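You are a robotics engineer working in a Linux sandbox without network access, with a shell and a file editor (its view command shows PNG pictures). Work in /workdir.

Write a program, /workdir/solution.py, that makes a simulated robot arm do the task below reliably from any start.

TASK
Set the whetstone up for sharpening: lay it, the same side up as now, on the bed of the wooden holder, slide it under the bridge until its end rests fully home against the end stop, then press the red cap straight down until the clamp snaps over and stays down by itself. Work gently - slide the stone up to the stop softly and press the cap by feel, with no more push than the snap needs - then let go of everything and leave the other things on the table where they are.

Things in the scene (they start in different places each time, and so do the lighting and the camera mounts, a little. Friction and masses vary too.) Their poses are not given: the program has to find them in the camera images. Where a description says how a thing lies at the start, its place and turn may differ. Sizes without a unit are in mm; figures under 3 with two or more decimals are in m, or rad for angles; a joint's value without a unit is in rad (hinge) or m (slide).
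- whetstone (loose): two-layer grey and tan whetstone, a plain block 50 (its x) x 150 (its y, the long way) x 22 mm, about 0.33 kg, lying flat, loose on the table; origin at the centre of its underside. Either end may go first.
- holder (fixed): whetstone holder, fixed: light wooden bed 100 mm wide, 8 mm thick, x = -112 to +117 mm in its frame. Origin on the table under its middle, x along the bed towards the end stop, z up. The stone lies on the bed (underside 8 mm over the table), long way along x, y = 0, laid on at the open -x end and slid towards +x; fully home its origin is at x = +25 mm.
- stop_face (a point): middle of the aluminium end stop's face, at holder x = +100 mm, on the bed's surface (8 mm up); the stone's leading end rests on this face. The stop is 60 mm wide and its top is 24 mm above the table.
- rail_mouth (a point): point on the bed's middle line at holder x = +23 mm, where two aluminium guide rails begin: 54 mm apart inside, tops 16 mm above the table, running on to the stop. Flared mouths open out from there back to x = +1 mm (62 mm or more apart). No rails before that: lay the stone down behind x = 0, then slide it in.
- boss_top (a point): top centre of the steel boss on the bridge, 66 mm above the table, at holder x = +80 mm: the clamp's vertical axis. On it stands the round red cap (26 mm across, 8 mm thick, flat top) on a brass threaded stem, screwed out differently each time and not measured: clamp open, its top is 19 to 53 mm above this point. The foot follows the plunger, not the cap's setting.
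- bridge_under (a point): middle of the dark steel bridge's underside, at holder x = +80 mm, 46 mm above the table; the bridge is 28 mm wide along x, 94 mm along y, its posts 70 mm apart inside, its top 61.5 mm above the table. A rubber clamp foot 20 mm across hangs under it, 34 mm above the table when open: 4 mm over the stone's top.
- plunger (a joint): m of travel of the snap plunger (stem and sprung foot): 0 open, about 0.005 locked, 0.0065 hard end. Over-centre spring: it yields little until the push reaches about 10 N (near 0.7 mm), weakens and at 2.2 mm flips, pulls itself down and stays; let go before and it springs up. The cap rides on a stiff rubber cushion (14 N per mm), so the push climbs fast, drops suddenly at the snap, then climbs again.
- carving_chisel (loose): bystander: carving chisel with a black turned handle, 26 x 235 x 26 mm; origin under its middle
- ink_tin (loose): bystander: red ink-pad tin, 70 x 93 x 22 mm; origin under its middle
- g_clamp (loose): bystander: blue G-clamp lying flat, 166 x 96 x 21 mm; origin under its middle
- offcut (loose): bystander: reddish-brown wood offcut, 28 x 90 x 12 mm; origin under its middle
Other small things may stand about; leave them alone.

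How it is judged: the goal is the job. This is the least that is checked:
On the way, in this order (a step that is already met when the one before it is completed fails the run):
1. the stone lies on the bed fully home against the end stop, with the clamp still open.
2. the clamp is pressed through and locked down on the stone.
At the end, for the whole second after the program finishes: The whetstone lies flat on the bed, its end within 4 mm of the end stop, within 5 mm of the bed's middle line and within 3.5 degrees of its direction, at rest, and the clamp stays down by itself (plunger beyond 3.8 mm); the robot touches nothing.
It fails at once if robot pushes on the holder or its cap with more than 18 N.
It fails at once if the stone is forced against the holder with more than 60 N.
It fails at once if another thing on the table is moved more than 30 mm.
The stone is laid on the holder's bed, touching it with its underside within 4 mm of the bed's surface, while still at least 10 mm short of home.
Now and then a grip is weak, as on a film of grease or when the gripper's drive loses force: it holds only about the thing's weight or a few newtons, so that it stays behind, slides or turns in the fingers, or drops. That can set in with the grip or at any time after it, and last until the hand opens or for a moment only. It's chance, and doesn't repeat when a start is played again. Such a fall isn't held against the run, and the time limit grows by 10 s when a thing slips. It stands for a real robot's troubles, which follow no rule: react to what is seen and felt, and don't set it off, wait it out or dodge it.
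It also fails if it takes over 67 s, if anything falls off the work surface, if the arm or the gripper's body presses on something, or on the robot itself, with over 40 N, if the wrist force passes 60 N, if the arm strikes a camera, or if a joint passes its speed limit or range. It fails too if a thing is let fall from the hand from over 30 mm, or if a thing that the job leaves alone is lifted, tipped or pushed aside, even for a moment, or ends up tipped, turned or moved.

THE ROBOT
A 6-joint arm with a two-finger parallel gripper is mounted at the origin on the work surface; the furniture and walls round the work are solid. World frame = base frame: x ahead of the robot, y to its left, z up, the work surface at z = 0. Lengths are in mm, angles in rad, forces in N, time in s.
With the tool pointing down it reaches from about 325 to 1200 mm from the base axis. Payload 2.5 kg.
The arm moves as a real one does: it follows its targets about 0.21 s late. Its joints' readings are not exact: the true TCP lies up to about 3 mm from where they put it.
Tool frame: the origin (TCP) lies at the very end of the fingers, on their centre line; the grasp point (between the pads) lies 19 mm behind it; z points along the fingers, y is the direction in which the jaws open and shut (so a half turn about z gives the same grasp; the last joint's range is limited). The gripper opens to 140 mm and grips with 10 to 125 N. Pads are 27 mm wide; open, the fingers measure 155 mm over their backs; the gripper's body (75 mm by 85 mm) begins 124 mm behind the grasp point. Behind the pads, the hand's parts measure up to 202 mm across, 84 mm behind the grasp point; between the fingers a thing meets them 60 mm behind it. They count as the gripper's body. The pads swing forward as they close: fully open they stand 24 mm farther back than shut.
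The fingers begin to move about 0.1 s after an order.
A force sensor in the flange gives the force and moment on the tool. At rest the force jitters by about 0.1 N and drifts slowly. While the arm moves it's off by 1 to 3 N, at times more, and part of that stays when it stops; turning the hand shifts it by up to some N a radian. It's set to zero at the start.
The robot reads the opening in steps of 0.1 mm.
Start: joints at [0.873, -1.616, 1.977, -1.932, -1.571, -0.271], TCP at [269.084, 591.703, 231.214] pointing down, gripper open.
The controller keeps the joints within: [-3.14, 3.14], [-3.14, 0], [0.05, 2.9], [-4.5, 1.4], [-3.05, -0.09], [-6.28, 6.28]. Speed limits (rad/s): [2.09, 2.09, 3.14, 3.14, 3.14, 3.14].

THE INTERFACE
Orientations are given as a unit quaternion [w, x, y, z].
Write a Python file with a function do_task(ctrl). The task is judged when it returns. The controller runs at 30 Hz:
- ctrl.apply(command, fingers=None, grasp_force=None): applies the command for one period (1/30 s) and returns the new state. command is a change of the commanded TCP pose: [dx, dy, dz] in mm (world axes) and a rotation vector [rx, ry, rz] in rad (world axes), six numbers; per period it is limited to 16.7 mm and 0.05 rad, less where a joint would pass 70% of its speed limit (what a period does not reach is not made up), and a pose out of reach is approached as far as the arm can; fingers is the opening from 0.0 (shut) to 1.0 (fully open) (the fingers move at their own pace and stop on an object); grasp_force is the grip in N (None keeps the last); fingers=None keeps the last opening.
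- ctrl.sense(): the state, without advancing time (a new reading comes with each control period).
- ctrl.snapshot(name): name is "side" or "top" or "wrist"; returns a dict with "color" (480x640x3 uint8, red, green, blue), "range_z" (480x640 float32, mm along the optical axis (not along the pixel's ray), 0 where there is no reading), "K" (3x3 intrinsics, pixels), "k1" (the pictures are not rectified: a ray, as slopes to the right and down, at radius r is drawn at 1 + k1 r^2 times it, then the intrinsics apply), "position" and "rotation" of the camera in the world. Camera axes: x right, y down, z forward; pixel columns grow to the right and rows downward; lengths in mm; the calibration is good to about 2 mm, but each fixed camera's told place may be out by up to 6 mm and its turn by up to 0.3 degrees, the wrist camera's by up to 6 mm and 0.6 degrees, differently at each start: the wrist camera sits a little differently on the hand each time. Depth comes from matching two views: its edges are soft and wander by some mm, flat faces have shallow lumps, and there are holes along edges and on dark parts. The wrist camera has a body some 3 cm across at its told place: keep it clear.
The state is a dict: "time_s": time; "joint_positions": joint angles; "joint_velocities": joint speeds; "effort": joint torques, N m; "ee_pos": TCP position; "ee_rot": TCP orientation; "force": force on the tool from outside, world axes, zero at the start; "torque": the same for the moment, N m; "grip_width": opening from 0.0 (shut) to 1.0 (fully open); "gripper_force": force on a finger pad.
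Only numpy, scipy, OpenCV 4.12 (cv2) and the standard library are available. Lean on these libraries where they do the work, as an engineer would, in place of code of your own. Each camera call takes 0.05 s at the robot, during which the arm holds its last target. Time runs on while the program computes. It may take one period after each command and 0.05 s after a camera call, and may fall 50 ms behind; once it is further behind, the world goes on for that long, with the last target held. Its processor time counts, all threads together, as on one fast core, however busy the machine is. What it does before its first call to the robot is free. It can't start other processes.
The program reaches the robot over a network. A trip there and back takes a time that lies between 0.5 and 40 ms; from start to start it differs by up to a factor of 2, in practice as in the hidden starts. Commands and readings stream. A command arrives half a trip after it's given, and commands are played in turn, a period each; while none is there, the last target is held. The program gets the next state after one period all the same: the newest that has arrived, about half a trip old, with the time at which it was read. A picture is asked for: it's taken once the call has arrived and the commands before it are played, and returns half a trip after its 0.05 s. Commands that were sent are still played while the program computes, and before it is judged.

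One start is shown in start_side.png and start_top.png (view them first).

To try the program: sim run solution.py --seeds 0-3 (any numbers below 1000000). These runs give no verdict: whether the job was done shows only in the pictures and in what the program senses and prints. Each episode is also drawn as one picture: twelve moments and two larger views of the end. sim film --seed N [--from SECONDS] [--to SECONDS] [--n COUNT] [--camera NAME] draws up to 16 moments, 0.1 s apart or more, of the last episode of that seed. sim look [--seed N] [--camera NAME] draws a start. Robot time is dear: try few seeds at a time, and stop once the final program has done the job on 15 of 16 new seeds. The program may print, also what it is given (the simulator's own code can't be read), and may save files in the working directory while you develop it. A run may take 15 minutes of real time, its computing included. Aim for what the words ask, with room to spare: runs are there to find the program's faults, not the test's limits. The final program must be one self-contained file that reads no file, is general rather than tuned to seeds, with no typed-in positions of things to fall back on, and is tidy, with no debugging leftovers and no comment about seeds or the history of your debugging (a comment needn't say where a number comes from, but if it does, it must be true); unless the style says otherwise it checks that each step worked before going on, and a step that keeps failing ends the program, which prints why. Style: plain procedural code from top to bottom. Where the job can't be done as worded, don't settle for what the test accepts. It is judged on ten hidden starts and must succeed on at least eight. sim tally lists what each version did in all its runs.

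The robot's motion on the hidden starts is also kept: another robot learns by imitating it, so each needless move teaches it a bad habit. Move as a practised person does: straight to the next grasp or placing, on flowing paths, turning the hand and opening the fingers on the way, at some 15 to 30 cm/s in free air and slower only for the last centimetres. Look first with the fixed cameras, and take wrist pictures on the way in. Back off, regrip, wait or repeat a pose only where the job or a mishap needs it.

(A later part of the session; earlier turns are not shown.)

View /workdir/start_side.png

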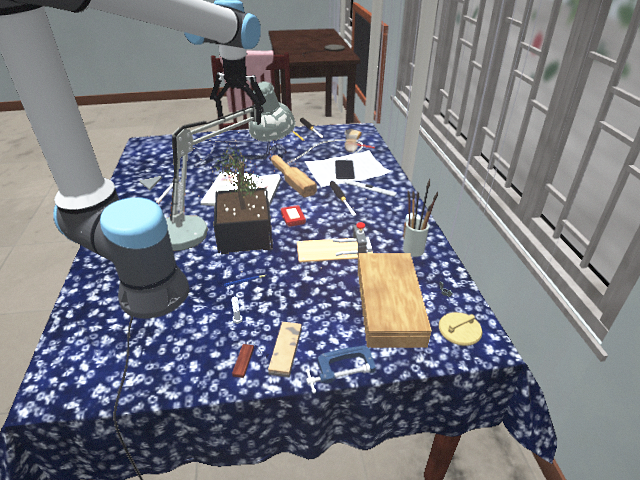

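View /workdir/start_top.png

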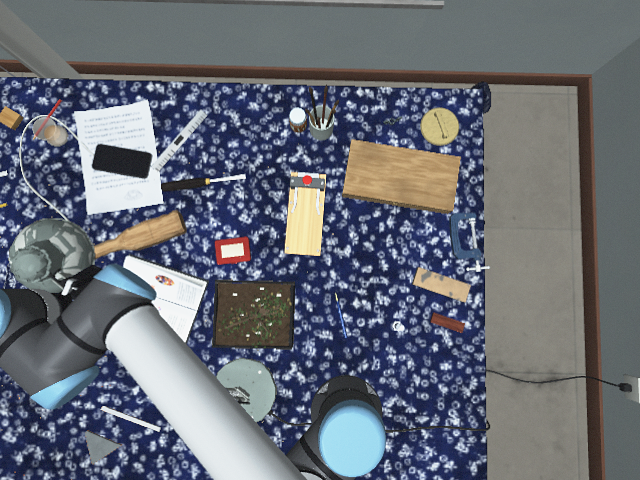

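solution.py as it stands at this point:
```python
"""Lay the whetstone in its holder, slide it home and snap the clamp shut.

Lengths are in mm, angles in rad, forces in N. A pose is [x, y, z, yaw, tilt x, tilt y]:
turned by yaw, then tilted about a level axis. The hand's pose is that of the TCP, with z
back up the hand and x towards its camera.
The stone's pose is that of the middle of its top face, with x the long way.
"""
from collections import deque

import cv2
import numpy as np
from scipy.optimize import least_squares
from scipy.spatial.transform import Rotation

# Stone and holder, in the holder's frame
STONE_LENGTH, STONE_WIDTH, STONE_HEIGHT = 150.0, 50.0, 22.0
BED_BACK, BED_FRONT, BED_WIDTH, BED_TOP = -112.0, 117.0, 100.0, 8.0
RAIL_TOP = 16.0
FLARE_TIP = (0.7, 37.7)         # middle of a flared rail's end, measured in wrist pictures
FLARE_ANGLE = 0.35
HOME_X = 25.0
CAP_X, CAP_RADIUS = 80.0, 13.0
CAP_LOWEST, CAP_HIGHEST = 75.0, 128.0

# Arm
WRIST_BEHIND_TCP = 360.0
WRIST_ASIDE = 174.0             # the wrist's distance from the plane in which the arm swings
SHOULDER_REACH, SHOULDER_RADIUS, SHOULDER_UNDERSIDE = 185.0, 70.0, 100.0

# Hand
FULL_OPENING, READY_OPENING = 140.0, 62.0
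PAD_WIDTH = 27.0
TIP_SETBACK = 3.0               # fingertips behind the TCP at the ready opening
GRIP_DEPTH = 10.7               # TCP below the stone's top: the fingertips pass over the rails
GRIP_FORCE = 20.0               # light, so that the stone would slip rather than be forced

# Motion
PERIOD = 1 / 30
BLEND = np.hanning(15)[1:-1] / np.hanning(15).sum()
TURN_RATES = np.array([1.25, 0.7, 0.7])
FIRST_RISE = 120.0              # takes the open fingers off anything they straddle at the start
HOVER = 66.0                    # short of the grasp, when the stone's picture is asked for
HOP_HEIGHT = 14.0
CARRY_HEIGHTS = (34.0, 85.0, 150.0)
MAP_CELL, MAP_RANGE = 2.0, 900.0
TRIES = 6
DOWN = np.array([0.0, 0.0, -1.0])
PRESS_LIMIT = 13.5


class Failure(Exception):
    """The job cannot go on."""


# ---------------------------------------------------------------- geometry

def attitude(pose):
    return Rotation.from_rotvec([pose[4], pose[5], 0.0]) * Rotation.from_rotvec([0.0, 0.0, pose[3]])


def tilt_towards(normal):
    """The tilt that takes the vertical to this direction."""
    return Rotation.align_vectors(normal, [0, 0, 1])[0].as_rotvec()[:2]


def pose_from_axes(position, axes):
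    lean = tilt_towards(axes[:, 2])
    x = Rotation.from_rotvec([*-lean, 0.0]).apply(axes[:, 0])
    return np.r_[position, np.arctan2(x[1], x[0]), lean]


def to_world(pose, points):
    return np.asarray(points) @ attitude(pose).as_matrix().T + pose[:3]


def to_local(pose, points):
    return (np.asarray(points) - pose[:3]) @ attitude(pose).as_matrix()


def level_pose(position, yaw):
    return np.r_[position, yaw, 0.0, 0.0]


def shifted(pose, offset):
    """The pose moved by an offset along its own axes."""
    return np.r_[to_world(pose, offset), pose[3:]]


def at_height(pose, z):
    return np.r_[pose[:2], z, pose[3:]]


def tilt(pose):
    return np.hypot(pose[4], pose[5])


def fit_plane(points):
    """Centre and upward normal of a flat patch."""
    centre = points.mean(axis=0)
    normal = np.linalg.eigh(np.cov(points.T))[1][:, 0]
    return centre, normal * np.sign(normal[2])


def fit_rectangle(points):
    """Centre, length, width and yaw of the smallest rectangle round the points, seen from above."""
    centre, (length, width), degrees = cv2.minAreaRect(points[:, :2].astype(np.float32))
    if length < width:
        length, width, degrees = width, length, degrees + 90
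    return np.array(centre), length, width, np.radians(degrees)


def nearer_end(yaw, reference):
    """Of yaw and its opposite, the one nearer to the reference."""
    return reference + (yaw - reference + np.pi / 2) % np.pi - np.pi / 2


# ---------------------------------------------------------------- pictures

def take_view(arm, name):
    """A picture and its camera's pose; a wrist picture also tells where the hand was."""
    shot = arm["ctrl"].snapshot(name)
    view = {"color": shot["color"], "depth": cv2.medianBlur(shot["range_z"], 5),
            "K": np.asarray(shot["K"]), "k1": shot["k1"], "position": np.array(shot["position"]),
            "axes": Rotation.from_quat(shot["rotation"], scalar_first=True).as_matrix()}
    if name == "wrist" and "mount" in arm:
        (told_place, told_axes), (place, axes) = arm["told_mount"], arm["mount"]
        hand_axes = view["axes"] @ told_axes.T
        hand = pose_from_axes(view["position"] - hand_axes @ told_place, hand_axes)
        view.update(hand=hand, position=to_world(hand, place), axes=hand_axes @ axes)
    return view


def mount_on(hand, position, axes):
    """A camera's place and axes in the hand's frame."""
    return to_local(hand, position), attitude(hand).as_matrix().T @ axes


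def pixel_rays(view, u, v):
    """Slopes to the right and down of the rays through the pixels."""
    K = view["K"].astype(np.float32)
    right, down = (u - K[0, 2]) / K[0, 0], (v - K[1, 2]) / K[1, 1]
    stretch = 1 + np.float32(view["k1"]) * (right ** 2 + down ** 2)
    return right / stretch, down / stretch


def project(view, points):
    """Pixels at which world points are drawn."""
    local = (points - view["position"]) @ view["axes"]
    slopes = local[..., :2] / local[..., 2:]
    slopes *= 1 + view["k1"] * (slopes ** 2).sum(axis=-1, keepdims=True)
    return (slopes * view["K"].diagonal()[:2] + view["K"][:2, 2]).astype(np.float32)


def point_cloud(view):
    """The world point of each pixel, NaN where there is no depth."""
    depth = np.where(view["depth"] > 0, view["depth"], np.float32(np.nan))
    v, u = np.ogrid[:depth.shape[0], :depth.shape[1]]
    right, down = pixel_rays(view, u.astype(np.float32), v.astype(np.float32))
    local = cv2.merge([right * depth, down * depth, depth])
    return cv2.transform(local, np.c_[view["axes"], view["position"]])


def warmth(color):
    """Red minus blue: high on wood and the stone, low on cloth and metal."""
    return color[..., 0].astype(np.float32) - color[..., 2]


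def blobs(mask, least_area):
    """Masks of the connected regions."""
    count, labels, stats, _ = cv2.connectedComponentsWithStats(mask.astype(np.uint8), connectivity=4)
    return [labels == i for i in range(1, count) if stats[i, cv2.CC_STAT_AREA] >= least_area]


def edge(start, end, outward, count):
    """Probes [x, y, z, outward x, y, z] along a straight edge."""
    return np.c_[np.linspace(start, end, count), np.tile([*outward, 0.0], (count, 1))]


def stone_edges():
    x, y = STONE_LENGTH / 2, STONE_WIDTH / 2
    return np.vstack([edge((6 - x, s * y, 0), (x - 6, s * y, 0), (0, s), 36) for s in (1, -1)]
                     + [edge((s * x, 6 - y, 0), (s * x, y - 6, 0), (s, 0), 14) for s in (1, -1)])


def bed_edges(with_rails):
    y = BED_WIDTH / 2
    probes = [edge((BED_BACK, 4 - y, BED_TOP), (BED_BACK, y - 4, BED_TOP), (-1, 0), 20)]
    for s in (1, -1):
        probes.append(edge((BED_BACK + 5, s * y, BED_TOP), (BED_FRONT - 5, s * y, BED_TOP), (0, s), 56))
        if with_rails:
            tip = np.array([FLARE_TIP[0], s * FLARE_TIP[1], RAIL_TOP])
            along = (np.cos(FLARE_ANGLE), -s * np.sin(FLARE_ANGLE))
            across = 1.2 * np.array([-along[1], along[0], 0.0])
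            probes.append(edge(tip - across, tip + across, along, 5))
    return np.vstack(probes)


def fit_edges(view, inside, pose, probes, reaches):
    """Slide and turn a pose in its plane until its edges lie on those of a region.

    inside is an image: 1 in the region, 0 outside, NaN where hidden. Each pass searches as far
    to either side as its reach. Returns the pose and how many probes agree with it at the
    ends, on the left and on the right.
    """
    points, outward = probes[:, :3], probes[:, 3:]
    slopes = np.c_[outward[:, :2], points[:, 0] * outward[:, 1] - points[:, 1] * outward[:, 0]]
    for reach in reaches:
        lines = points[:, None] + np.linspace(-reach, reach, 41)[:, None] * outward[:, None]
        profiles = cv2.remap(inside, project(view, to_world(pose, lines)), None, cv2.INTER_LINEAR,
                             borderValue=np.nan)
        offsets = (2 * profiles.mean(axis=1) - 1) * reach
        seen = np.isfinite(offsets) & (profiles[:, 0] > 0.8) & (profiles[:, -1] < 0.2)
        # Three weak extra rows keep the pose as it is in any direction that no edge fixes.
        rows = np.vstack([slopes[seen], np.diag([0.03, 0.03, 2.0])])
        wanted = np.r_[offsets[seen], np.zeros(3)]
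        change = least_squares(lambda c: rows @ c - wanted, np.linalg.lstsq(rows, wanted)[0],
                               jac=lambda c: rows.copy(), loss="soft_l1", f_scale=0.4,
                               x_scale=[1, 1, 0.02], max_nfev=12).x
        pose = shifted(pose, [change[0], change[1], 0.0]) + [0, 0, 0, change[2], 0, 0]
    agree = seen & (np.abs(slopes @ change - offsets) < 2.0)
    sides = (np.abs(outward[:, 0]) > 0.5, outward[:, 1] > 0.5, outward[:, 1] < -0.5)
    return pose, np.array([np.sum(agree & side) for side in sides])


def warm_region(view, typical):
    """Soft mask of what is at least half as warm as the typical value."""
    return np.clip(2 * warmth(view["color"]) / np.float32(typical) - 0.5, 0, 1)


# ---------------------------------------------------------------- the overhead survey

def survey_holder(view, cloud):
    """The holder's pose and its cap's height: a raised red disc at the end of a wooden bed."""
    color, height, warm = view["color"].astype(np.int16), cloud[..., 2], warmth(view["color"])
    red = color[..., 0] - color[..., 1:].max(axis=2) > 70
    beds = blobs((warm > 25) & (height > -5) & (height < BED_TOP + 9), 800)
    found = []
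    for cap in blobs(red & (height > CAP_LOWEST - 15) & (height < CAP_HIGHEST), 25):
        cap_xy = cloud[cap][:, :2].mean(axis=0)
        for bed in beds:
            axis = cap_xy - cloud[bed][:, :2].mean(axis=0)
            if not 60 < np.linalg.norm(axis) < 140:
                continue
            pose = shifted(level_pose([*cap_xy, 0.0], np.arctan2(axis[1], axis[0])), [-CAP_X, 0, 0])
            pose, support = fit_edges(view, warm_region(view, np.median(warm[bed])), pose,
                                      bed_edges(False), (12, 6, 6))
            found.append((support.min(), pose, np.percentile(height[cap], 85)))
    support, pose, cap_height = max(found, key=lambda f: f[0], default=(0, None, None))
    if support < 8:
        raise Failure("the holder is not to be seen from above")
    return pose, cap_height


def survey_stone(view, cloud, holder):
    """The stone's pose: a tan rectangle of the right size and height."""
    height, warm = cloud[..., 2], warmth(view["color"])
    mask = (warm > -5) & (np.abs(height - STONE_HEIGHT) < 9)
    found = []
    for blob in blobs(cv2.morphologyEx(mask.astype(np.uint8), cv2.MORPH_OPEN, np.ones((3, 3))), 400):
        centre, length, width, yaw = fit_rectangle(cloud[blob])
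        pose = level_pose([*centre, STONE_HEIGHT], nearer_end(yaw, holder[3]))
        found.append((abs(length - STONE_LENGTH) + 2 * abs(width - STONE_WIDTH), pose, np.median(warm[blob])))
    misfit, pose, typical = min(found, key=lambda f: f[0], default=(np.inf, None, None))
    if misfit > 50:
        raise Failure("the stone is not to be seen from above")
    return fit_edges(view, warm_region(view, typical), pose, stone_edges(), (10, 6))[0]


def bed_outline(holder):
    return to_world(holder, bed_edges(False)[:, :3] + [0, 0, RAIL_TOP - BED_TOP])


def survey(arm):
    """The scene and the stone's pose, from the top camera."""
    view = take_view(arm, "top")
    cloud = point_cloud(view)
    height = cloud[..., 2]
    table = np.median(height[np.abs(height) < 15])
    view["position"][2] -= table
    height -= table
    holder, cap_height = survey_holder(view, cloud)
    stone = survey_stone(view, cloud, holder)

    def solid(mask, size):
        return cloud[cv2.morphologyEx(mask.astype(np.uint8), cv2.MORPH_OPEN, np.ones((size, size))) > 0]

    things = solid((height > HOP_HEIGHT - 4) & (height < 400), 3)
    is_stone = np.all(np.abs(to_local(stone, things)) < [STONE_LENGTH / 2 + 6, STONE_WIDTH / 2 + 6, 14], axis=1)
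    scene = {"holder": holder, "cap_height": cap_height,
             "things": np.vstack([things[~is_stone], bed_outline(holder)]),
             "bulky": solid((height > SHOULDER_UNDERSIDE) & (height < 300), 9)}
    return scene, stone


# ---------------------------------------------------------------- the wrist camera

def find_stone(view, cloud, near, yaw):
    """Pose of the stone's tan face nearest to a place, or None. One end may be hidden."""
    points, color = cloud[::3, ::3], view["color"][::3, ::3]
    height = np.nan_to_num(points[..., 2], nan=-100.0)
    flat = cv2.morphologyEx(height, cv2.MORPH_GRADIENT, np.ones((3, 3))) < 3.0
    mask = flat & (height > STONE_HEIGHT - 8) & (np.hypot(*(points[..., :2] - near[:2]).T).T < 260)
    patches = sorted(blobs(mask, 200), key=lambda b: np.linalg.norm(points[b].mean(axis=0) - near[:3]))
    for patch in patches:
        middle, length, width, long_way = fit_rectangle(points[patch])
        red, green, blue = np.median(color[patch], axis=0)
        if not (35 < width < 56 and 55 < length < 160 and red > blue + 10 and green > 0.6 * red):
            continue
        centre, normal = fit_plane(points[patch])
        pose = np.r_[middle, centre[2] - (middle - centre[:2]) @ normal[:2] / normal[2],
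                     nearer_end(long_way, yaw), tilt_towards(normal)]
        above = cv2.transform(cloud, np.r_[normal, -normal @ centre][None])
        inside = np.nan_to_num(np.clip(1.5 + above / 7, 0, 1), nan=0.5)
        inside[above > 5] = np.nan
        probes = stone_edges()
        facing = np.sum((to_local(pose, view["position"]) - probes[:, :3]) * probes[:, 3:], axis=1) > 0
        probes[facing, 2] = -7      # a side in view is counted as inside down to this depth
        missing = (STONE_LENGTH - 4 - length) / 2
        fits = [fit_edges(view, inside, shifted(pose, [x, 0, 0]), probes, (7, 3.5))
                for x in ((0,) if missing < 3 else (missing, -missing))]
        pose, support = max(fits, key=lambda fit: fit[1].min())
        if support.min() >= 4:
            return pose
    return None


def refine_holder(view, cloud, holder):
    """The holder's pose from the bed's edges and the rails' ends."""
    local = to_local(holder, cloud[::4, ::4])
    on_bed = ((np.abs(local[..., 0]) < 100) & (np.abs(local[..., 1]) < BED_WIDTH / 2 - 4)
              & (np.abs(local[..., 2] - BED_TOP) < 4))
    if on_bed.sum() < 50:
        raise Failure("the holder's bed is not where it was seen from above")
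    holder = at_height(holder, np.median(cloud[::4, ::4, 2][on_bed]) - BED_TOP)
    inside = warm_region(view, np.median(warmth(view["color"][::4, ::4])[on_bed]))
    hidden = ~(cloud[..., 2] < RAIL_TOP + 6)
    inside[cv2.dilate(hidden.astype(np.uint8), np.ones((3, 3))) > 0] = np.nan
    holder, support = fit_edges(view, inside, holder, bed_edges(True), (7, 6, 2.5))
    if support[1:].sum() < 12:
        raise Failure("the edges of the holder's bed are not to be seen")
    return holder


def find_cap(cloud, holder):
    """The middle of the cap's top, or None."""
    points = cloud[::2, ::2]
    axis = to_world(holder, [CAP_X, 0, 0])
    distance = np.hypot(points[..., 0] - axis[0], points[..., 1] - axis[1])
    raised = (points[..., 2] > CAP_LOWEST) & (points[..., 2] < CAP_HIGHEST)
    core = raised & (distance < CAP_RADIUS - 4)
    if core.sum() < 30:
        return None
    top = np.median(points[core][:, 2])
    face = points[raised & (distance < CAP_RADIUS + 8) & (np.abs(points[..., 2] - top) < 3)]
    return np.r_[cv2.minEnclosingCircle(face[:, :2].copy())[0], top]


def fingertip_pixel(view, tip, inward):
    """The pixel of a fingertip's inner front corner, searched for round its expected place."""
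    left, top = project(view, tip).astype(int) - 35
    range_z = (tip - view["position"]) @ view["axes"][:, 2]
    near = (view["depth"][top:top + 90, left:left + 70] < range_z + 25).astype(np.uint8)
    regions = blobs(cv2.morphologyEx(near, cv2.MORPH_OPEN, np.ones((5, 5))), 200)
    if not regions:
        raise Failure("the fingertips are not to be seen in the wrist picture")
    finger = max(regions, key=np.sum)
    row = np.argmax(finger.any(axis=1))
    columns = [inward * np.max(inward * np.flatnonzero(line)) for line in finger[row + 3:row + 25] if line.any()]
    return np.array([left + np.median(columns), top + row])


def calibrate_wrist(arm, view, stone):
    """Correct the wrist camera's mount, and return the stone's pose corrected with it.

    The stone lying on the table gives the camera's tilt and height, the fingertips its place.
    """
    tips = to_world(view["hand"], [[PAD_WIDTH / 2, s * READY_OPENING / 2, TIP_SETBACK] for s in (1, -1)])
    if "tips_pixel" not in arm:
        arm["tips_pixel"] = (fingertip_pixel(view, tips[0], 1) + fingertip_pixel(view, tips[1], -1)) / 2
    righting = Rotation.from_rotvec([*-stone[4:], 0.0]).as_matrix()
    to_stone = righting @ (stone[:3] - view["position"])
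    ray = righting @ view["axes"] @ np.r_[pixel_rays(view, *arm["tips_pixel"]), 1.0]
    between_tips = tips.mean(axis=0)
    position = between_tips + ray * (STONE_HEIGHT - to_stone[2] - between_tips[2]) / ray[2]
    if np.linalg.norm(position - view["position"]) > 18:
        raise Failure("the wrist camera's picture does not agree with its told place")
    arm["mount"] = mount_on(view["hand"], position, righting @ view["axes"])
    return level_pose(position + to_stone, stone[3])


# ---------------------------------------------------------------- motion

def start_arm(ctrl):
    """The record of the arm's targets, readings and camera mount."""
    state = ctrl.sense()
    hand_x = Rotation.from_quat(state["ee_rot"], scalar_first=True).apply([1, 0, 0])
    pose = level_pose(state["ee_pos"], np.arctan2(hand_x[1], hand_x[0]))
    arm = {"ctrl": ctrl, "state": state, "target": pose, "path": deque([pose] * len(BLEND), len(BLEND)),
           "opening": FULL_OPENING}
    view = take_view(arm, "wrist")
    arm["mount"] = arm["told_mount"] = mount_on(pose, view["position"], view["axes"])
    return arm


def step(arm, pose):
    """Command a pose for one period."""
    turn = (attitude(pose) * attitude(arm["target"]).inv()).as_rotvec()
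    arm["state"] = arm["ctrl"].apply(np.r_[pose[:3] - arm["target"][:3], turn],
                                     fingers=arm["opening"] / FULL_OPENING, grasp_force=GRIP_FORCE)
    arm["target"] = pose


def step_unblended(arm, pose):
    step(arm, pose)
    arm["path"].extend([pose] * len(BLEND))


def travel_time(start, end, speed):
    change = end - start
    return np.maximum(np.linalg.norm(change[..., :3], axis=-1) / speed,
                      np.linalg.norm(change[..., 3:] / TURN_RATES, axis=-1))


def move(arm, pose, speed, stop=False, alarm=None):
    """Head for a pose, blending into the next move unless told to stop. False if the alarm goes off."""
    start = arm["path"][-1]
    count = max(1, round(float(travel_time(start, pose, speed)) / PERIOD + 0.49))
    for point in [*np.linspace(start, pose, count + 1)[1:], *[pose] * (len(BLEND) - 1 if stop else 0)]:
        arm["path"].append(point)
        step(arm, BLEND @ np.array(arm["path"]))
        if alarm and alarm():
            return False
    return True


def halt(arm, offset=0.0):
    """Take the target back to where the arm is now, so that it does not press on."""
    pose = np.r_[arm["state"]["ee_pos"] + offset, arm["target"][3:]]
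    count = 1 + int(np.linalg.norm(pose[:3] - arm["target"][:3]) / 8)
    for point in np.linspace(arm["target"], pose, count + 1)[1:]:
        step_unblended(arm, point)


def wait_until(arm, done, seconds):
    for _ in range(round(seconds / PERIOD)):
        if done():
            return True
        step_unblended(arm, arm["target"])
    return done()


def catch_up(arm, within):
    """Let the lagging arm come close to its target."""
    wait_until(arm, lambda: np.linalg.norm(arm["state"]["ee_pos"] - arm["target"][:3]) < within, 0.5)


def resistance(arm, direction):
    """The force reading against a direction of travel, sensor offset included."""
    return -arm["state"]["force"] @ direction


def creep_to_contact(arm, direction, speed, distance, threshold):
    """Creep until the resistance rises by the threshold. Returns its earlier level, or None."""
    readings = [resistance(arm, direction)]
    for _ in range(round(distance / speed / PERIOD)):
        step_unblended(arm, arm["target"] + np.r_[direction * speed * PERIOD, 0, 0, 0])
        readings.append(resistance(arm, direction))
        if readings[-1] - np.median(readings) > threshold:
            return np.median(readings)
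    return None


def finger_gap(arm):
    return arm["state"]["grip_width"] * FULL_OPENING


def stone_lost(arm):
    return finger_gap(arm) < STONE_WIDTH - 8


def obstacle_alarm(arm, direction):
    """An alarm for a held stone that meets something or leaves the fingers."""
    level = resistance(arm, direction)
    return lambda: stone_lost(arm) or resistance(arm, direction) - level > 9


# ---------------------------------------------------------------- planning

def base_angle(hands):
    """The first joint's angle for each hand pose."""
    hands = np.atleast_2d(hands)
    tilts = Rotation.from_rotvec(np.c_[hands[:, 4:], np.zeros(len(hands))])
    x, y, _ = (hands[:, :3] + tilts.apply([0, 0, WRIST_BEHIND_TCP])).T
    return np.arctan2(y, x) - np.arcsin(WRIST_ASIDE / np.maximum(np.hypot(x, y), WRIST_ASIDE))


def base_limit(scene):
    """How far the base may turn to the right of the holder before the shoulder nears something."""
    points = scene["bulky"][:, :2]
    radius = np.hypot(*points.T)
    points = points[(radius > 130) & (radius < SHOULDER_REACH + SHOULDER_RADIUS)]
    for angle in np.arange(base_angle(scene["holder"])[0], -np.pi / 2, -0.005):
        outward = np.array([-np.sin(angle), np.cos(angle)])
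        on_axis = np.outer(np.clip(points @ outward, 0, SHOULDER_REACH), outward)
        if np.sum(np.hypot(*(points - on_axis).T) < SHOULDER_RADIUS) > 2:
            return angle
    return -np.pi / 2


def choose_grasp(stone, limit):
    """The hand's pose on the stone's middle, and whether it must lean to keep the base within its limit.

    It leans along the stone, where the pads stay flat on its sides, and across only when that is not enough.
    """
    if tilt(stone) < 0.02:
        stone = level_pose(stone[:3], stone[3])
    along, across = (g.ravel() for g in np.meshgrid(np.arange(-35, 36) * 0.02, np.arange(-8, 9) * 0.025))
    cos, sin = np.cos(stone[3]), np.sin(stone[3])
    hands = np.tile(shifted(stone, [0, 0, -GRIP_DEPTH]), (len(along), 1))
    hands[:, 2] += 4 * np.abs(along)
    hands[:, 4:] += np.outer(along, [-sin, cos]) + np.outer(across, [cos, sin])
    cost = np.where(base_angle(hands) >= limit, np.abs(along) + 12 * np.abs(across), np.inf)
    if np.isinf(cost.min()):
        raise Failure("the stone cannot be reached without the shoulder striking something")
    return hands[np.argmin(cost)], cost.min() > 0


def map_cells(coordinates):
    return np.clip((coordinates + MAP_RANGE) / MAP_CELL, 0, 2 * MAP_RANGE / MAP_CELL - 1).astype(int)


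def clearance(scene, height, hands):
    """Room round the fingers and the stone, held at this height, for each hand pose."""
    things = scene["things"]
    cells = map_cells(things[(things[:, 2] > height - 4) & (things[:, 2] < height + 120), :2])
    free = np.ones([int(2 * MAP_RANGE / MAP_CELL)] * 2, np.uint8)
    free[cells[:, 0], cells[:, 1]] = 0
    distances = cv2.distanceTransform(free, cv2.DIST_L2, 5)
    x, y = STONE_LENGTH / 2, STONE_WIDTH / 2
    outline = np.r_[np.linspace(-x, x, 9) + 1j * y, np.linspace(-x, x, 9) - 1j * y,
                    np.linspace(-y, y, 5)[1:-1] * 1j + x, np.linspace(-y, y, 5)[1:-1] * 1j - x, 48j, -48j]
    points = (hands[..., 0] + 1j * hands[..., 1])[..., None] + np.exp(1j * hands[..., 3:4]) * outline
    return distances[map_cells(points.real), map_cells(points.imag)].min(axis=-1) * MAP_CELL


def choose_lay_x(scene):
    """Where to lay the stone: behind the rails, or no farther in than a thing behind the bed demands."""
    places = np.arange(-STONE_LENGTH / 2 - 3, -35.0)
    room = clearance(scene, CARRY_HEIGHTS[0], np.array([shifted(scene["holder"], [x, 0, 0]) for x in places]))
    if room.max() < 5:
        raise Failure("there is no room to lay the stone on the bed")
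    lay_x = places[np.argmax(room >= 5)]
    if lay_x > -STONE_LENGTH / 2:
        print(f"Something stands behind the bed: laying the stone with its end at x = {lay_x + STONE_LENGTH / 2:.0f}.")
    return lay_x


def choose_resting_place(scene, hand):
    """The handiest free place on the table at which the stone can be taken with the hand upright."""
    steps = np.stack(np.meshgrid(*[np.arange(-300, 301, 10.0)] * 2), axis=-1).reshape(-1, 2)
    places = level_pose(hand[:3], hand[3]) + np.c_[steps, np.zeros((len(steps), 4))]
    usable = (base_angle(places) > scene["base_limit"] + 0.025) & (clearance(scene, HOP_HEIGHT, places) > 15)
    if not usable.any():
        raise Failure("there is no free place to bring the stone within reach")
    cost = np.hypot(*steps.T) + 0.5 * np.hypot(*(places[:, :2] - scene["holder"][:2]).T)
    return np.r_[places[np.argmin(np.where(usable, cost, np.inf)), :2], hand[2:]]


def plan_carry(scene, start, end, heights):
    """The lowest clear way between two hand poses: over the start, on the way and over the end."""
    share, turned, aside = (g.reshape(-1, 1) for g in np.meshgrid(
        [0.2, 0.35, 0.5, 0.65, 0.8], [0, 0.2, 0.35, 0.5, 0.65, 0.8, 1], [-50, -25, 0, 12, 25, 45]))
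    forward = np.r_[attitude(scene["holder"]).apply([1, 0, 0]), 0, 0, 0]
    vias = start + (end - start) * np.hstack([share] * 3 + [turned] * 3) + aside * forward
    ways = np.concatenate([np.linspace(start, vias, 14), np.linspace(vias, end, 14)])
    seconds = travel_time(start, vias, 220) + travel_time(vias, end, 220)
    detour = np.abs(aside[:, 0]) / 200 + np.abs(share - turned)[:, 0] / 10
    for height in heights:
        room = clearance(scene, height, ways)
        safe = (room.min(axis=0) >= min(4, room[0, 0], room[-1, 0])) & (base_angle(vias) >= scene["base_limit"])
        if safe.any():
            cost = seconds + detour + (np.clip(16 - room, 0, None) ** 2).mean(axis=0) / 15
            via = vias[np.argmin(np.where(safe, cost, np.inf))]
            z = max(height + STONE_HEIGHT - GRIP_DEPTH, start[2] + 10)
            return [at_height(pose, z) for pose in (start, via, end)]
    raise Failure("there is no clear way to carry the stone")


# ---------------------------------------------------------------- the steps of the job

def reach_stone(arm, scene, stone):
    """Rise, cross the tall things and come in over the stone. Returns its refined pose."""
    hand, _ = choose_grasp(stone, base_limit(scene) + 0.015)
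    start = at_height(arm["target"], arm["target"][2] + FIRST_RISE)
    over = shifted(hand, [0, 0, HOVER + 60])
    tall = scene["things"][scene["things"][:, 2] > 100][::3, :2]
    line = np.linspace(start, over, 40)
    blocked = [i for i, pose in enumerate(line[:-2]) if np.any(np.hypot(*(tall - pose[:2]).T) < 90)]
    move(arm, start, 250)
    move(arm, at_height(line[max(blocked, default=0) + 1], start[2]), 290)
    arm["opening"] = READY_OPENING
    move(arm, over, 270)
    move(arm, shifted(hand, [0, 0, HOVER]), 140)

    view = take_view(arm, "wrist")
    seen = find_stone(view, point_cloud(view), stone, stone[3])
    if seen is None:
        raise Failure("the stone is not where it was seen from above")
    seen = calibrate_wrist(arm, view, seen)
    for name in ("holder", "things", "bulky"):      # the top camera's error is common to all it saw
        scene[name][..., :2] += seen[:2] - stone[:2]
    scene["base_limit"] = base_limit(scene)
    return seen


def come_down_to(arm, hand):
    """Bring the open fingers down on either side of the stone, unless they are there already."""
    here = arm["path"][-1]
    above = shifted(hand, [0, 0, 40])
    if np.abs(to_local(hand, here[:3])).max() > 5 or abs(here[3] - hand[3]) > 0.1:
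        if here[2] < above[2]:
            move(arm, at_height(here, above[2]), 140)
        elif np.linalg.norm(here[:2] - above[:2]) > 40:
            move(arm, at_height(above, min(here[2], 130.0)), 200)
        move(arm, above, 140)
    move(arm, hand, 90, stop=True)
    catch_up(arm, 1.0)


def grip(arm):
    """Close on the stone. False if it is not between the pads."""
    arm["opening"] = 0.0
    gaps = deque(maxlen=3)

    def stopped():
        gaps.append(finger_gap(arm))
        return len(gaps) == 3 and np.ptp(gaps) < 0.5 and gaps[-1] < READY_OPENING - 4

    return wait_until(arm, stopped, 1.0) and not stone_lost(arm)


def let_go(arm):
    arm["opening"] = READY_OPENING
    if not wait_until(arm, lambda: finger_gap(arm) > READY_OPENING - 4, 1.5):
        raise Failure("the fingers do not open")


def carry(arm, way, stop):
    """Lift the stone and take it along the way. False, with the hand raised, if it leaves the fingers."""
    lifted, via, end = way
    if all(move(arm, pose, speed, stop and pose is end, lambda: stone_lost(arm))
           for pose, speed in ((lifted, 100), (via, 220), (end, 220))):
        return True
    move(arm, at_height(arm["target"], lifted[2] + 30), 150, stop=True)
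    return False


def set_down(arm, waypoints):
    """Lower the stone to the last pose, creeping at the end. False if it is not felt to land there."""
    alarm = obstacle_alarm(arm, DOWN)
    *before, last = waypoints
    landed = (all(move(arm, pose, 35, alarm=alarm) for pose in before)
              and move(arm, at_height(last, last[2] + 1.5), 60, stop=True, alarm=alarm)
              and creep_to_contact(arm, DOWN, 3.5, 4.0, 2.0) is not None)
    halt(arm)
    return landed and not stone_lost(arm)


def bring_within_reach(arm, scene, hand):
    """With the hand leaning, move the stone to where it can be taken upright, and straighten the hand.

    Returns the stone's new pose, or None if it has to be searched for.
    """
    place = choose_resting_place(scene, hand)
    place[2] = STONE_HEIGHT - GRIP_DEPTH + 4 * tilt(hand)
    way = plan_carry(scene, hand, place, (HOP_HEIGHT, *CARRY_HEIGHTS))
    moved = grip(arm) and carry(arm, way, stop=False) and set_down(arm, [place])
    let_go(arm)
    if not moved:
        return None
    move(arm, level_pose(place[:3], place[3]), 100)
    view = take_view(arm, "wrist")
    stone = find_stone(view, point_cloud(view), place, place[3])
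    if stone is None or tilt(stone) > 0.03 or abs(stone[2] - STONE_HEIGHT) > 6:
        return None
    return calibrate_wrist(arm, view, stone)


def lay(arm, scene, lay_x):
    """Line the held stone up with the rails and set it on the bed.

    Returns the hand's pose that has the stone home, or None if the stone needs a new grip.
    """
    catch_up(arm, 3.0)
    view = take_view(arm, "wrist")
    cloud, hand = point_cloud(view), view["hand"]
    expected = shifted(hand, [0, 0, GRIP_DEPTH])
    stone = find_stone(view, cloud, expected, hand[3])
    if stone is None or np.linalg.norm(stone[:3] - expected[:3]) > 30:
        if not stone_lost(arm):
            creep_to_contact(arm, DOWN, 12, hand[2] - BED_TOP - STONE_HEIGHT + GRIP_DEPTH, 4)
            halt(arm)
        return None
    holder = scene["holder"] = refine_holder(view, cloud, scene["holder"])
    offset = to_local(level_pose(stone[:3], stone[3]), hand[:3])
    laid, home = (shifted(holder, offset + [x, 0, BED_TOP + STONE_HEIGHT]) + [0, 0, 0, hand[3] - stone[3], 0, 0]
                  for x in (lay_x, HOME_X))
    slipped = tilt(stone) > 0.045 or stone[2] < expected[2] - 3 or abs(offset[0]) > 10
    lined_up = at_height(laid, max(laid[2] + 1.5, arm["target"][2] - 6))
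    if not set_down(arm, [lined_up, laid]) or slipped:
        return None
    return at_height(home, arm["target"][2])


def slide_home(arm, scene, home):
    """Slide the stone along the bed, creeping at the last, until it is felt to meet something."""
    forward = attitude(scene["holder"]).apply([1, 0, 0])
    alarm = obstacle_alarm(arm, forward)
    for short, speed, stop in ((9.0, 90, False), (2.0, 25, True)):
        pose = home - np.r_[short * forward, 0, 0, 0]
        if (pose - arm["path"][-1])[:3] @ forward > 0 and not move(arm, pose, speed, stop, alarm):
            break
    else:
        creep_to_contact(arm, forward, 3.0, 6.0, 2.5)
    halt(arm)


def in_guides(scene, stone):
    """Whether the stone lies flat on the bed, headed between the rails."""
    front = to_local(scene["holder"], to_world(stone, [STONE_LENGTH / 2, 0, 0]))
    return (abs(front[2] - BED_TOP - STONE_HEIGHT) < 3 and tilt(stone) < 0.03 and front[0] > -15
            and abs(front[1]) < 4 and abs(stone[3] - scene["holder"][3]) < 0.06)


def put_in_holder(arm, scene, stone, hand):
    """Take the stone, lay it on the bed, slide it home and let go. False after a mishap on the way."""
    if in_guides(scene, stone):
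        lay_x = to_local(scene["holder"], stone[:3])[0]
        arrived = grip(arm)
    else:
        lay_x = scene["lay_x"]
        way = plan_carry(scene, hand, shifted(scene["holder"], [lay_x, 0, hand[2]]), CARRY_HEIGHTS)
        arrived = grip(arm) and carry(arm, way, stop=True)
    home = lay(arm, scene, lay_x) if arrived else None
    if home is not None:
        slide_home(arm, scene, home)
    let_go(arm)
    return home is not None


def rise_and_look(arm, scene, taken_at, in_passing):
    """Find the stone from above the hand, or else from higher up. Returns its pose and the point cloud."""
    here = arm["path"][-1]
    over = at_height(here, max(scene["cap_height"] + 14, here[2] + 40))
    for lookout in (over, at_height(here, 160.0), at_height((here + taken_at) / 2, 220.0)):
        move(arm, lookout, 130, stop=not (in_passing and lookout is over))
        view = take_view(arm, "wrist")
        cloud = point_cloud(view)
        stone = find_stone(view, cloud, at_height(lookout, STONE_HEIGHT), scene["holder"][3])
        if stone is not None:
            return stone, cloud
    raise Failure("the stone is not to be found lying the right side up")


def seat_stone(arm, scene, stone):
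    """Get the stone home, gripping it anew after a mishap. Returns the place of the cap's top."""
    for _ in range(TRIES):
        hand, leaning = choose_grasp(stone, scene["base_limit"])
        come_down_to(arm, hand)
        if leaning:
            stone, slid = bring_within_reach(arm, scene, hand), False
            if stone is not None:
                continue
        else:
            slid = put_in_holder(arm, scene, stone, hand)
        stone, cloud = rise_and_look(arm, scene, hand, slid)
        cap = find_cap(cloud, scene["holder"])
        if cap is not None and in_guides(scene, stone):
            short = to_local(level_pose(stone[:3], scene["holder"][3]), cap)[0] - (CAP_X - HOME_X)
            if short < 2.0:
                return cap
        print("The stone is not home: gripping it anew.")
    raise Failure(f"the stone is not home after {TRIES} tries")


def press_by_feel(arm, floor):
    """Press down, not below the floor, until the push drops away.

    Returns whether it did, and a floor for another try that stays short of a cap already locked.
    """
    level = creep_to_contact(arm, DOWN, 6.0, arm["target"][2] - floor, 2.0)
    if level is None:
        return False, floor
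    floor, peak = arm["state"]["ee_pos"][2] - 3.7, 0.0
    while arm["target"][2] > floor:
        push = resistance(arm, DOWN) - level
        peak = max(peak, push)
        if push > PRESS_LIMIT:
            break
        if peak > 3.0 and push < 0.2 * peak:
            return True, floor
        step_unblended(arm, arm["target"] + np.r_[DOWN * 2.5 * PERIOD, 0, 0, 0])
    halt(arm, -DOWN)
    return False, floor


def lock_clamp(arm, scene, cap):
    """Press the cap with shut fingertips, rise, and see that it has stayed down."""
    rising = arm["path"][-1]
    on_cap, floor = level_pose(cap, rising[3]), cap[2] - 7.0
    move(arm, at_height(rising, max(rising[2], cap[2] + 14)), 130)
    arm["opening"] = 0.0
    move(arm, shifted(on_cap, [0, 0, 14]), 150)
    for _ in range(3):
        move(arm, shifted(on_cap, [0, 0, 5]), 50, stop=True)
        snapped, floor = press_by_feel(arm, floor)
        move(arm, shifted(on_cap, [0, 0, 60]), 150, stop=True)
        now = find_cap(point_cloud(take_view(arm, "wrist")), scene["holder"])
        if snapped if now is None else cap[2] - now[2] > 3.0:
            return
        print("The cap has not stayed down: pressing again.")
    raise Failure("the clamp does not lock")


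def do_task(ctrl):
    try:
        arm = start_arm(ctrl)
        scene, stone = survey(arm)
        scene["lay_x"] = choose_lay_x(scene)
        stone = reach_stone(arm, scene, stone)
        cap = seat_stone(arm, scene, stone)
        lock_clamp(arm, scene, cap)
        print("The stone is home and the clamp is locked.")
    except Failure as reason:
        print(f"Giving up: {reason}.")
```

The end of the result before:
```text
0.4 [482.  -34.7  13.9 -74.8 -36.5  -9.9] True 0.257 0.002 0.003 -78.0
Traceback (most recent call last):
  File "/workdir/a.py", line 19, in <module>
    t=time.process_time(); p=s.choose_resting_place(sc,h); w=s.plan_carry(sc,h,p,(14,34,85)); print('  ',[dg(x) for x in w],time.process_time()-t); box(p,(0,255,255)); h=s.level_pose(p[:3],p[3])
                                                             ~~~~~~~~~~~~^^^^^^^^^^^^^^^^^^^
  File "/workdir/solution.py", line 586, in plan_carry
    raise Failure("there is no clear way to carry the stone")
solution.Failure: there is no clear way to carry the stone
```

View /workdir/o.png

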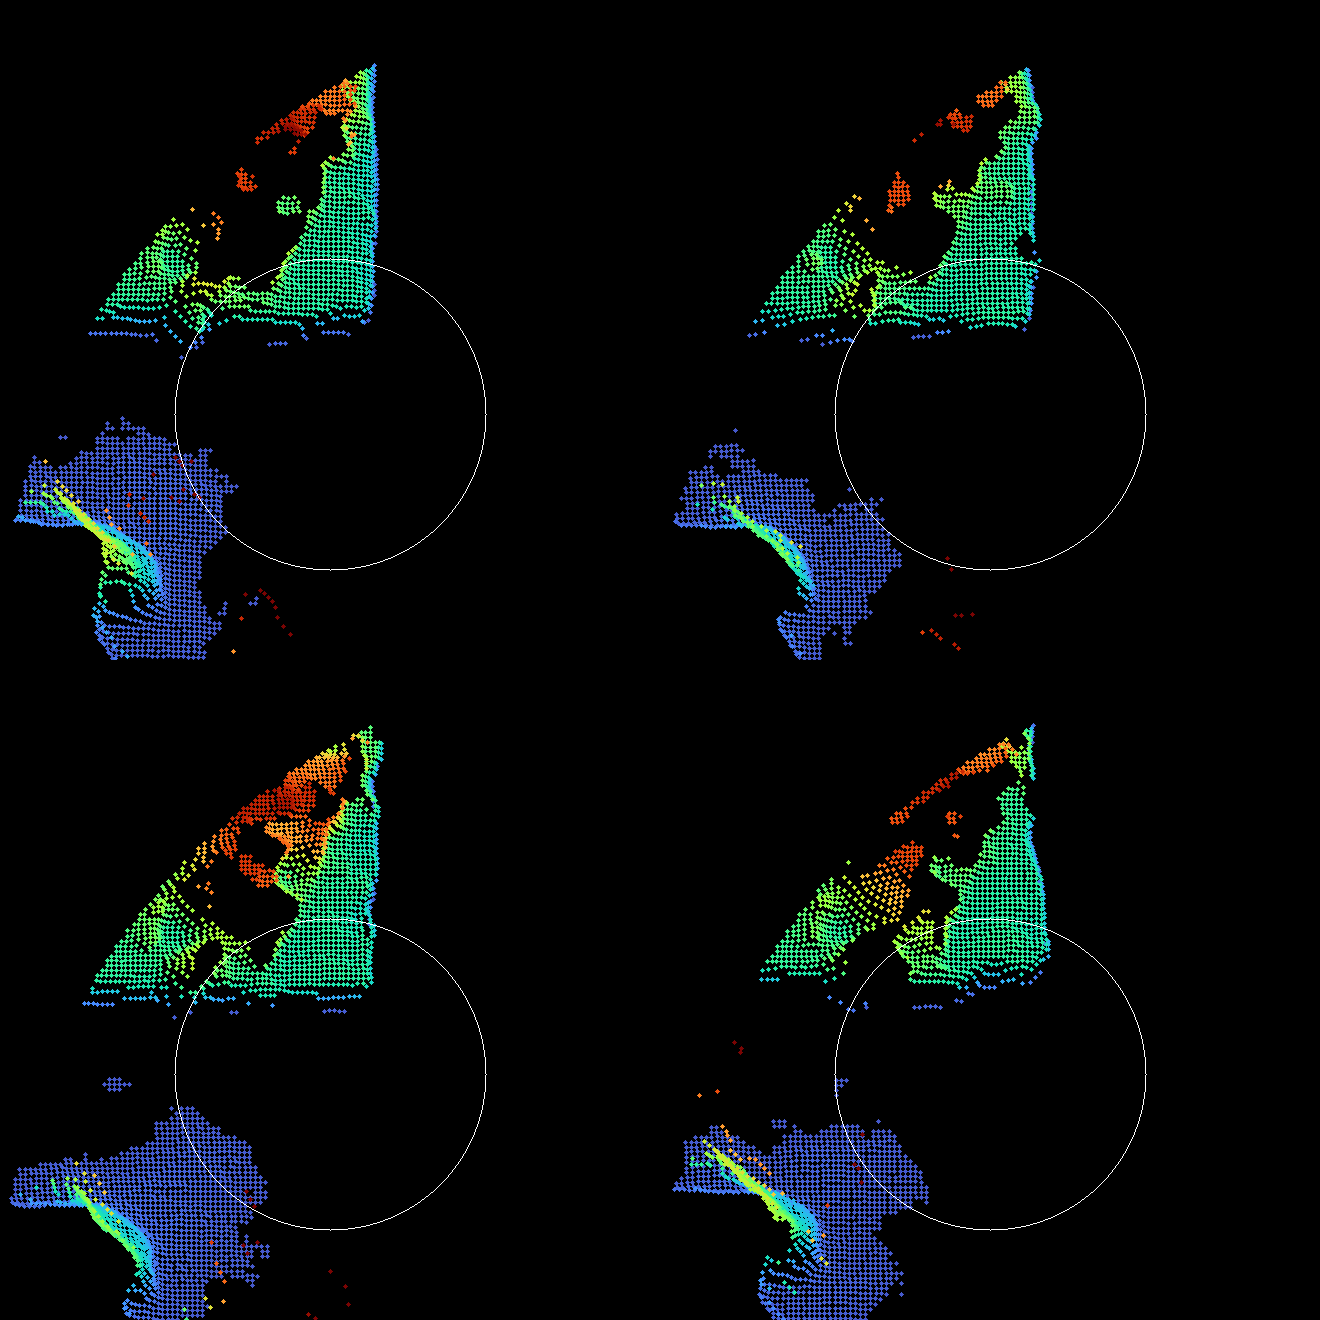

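```bash
cd /workdir; python3 - <<'E'
s=open('solution.py').read()
s=s.replace('''    points = points[(radius > 130) & (radius < SHOULDER_REACH + SHOULDER_RADIUS)]
''','''    not_the_robot = (radius > 130) & (points[:, 0] > 0)
    points = points[not_the_robot & (radius < SHOULDER_REACH + SHOULDER_RADIUS)]
''')
open('solution.py','w').write(s)
E
python3 a.py
```

View /workdir/o.png

```text
-34.3 [482.  -34.7  11.3 -74.8   0.    0. ] False 0.234 0.009 0.002 -78.0
Something stands behind the bed: laying the stone with its end at x = 19.
-32.6 [463.7 -62.7  11.3 -96.1   0.    0. ] False 0.203 0.008 0.002 -56.0
Something stands behind the bed: laying the stone with its end at x = 19.
-32.1 [ 469.  -191.7   13.3  -63.1  -25.6  -12.9] True 0.159 0.011 0.002 -78.0
   [array([ 469. , -191.7,   25.3,  -63.1,  -25.6,  -12.9]), array([ 451. , -109.1,   25.3,  -63.1,  -25.6,  -12.9]), array([479. , -71.7,  25.3, -63.1, -25.6, -12.9])] 0.058581795999998576
Something stands behind the bed: laying the stone with its end at x = 13.
-35.4 [417.1 -42.4  11.3 -80.2   0.    0. ] False 0.148 0.012 0.002 -62.0
Something stands behind the bed: laying the stone with its end at x = 13.
Something stands behind the bed: laying the stone with its end at x = 6.
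-37.0 [ 439.5 -157.    11.9  -78.9   -9.    -1.8] True 0.17 0.01 0.002 -69.0
   [array([ 439.5, -157. ,   25.3,  -78.9,   -9. ,   -1.8]), array([ 441.5, -147. ,   25.3,  -78.9,   -9. ,   -1.8]), array([ 449.5, -107. ,   25.3,  -78.9,   -9. ,   -1.8])] 0.05113200100004178
Something stands behind the bed: laying the stone with its end at x = 6.
-32.3 [482.  -34.6  11.3 -74.8   0.    0. ] False 0.152 0.01 0.002 -78.0
Something stands behind the bed: laying the stone with its end at x = 16.
-33.0 [436.1 -17.6  11.3 -54.1   0.    0. ] False 0.159 0.008 0.002 -59.0
Something stands behind the bed: laying the stone with its end at x = 16.
[ 50.  -36.7]
```

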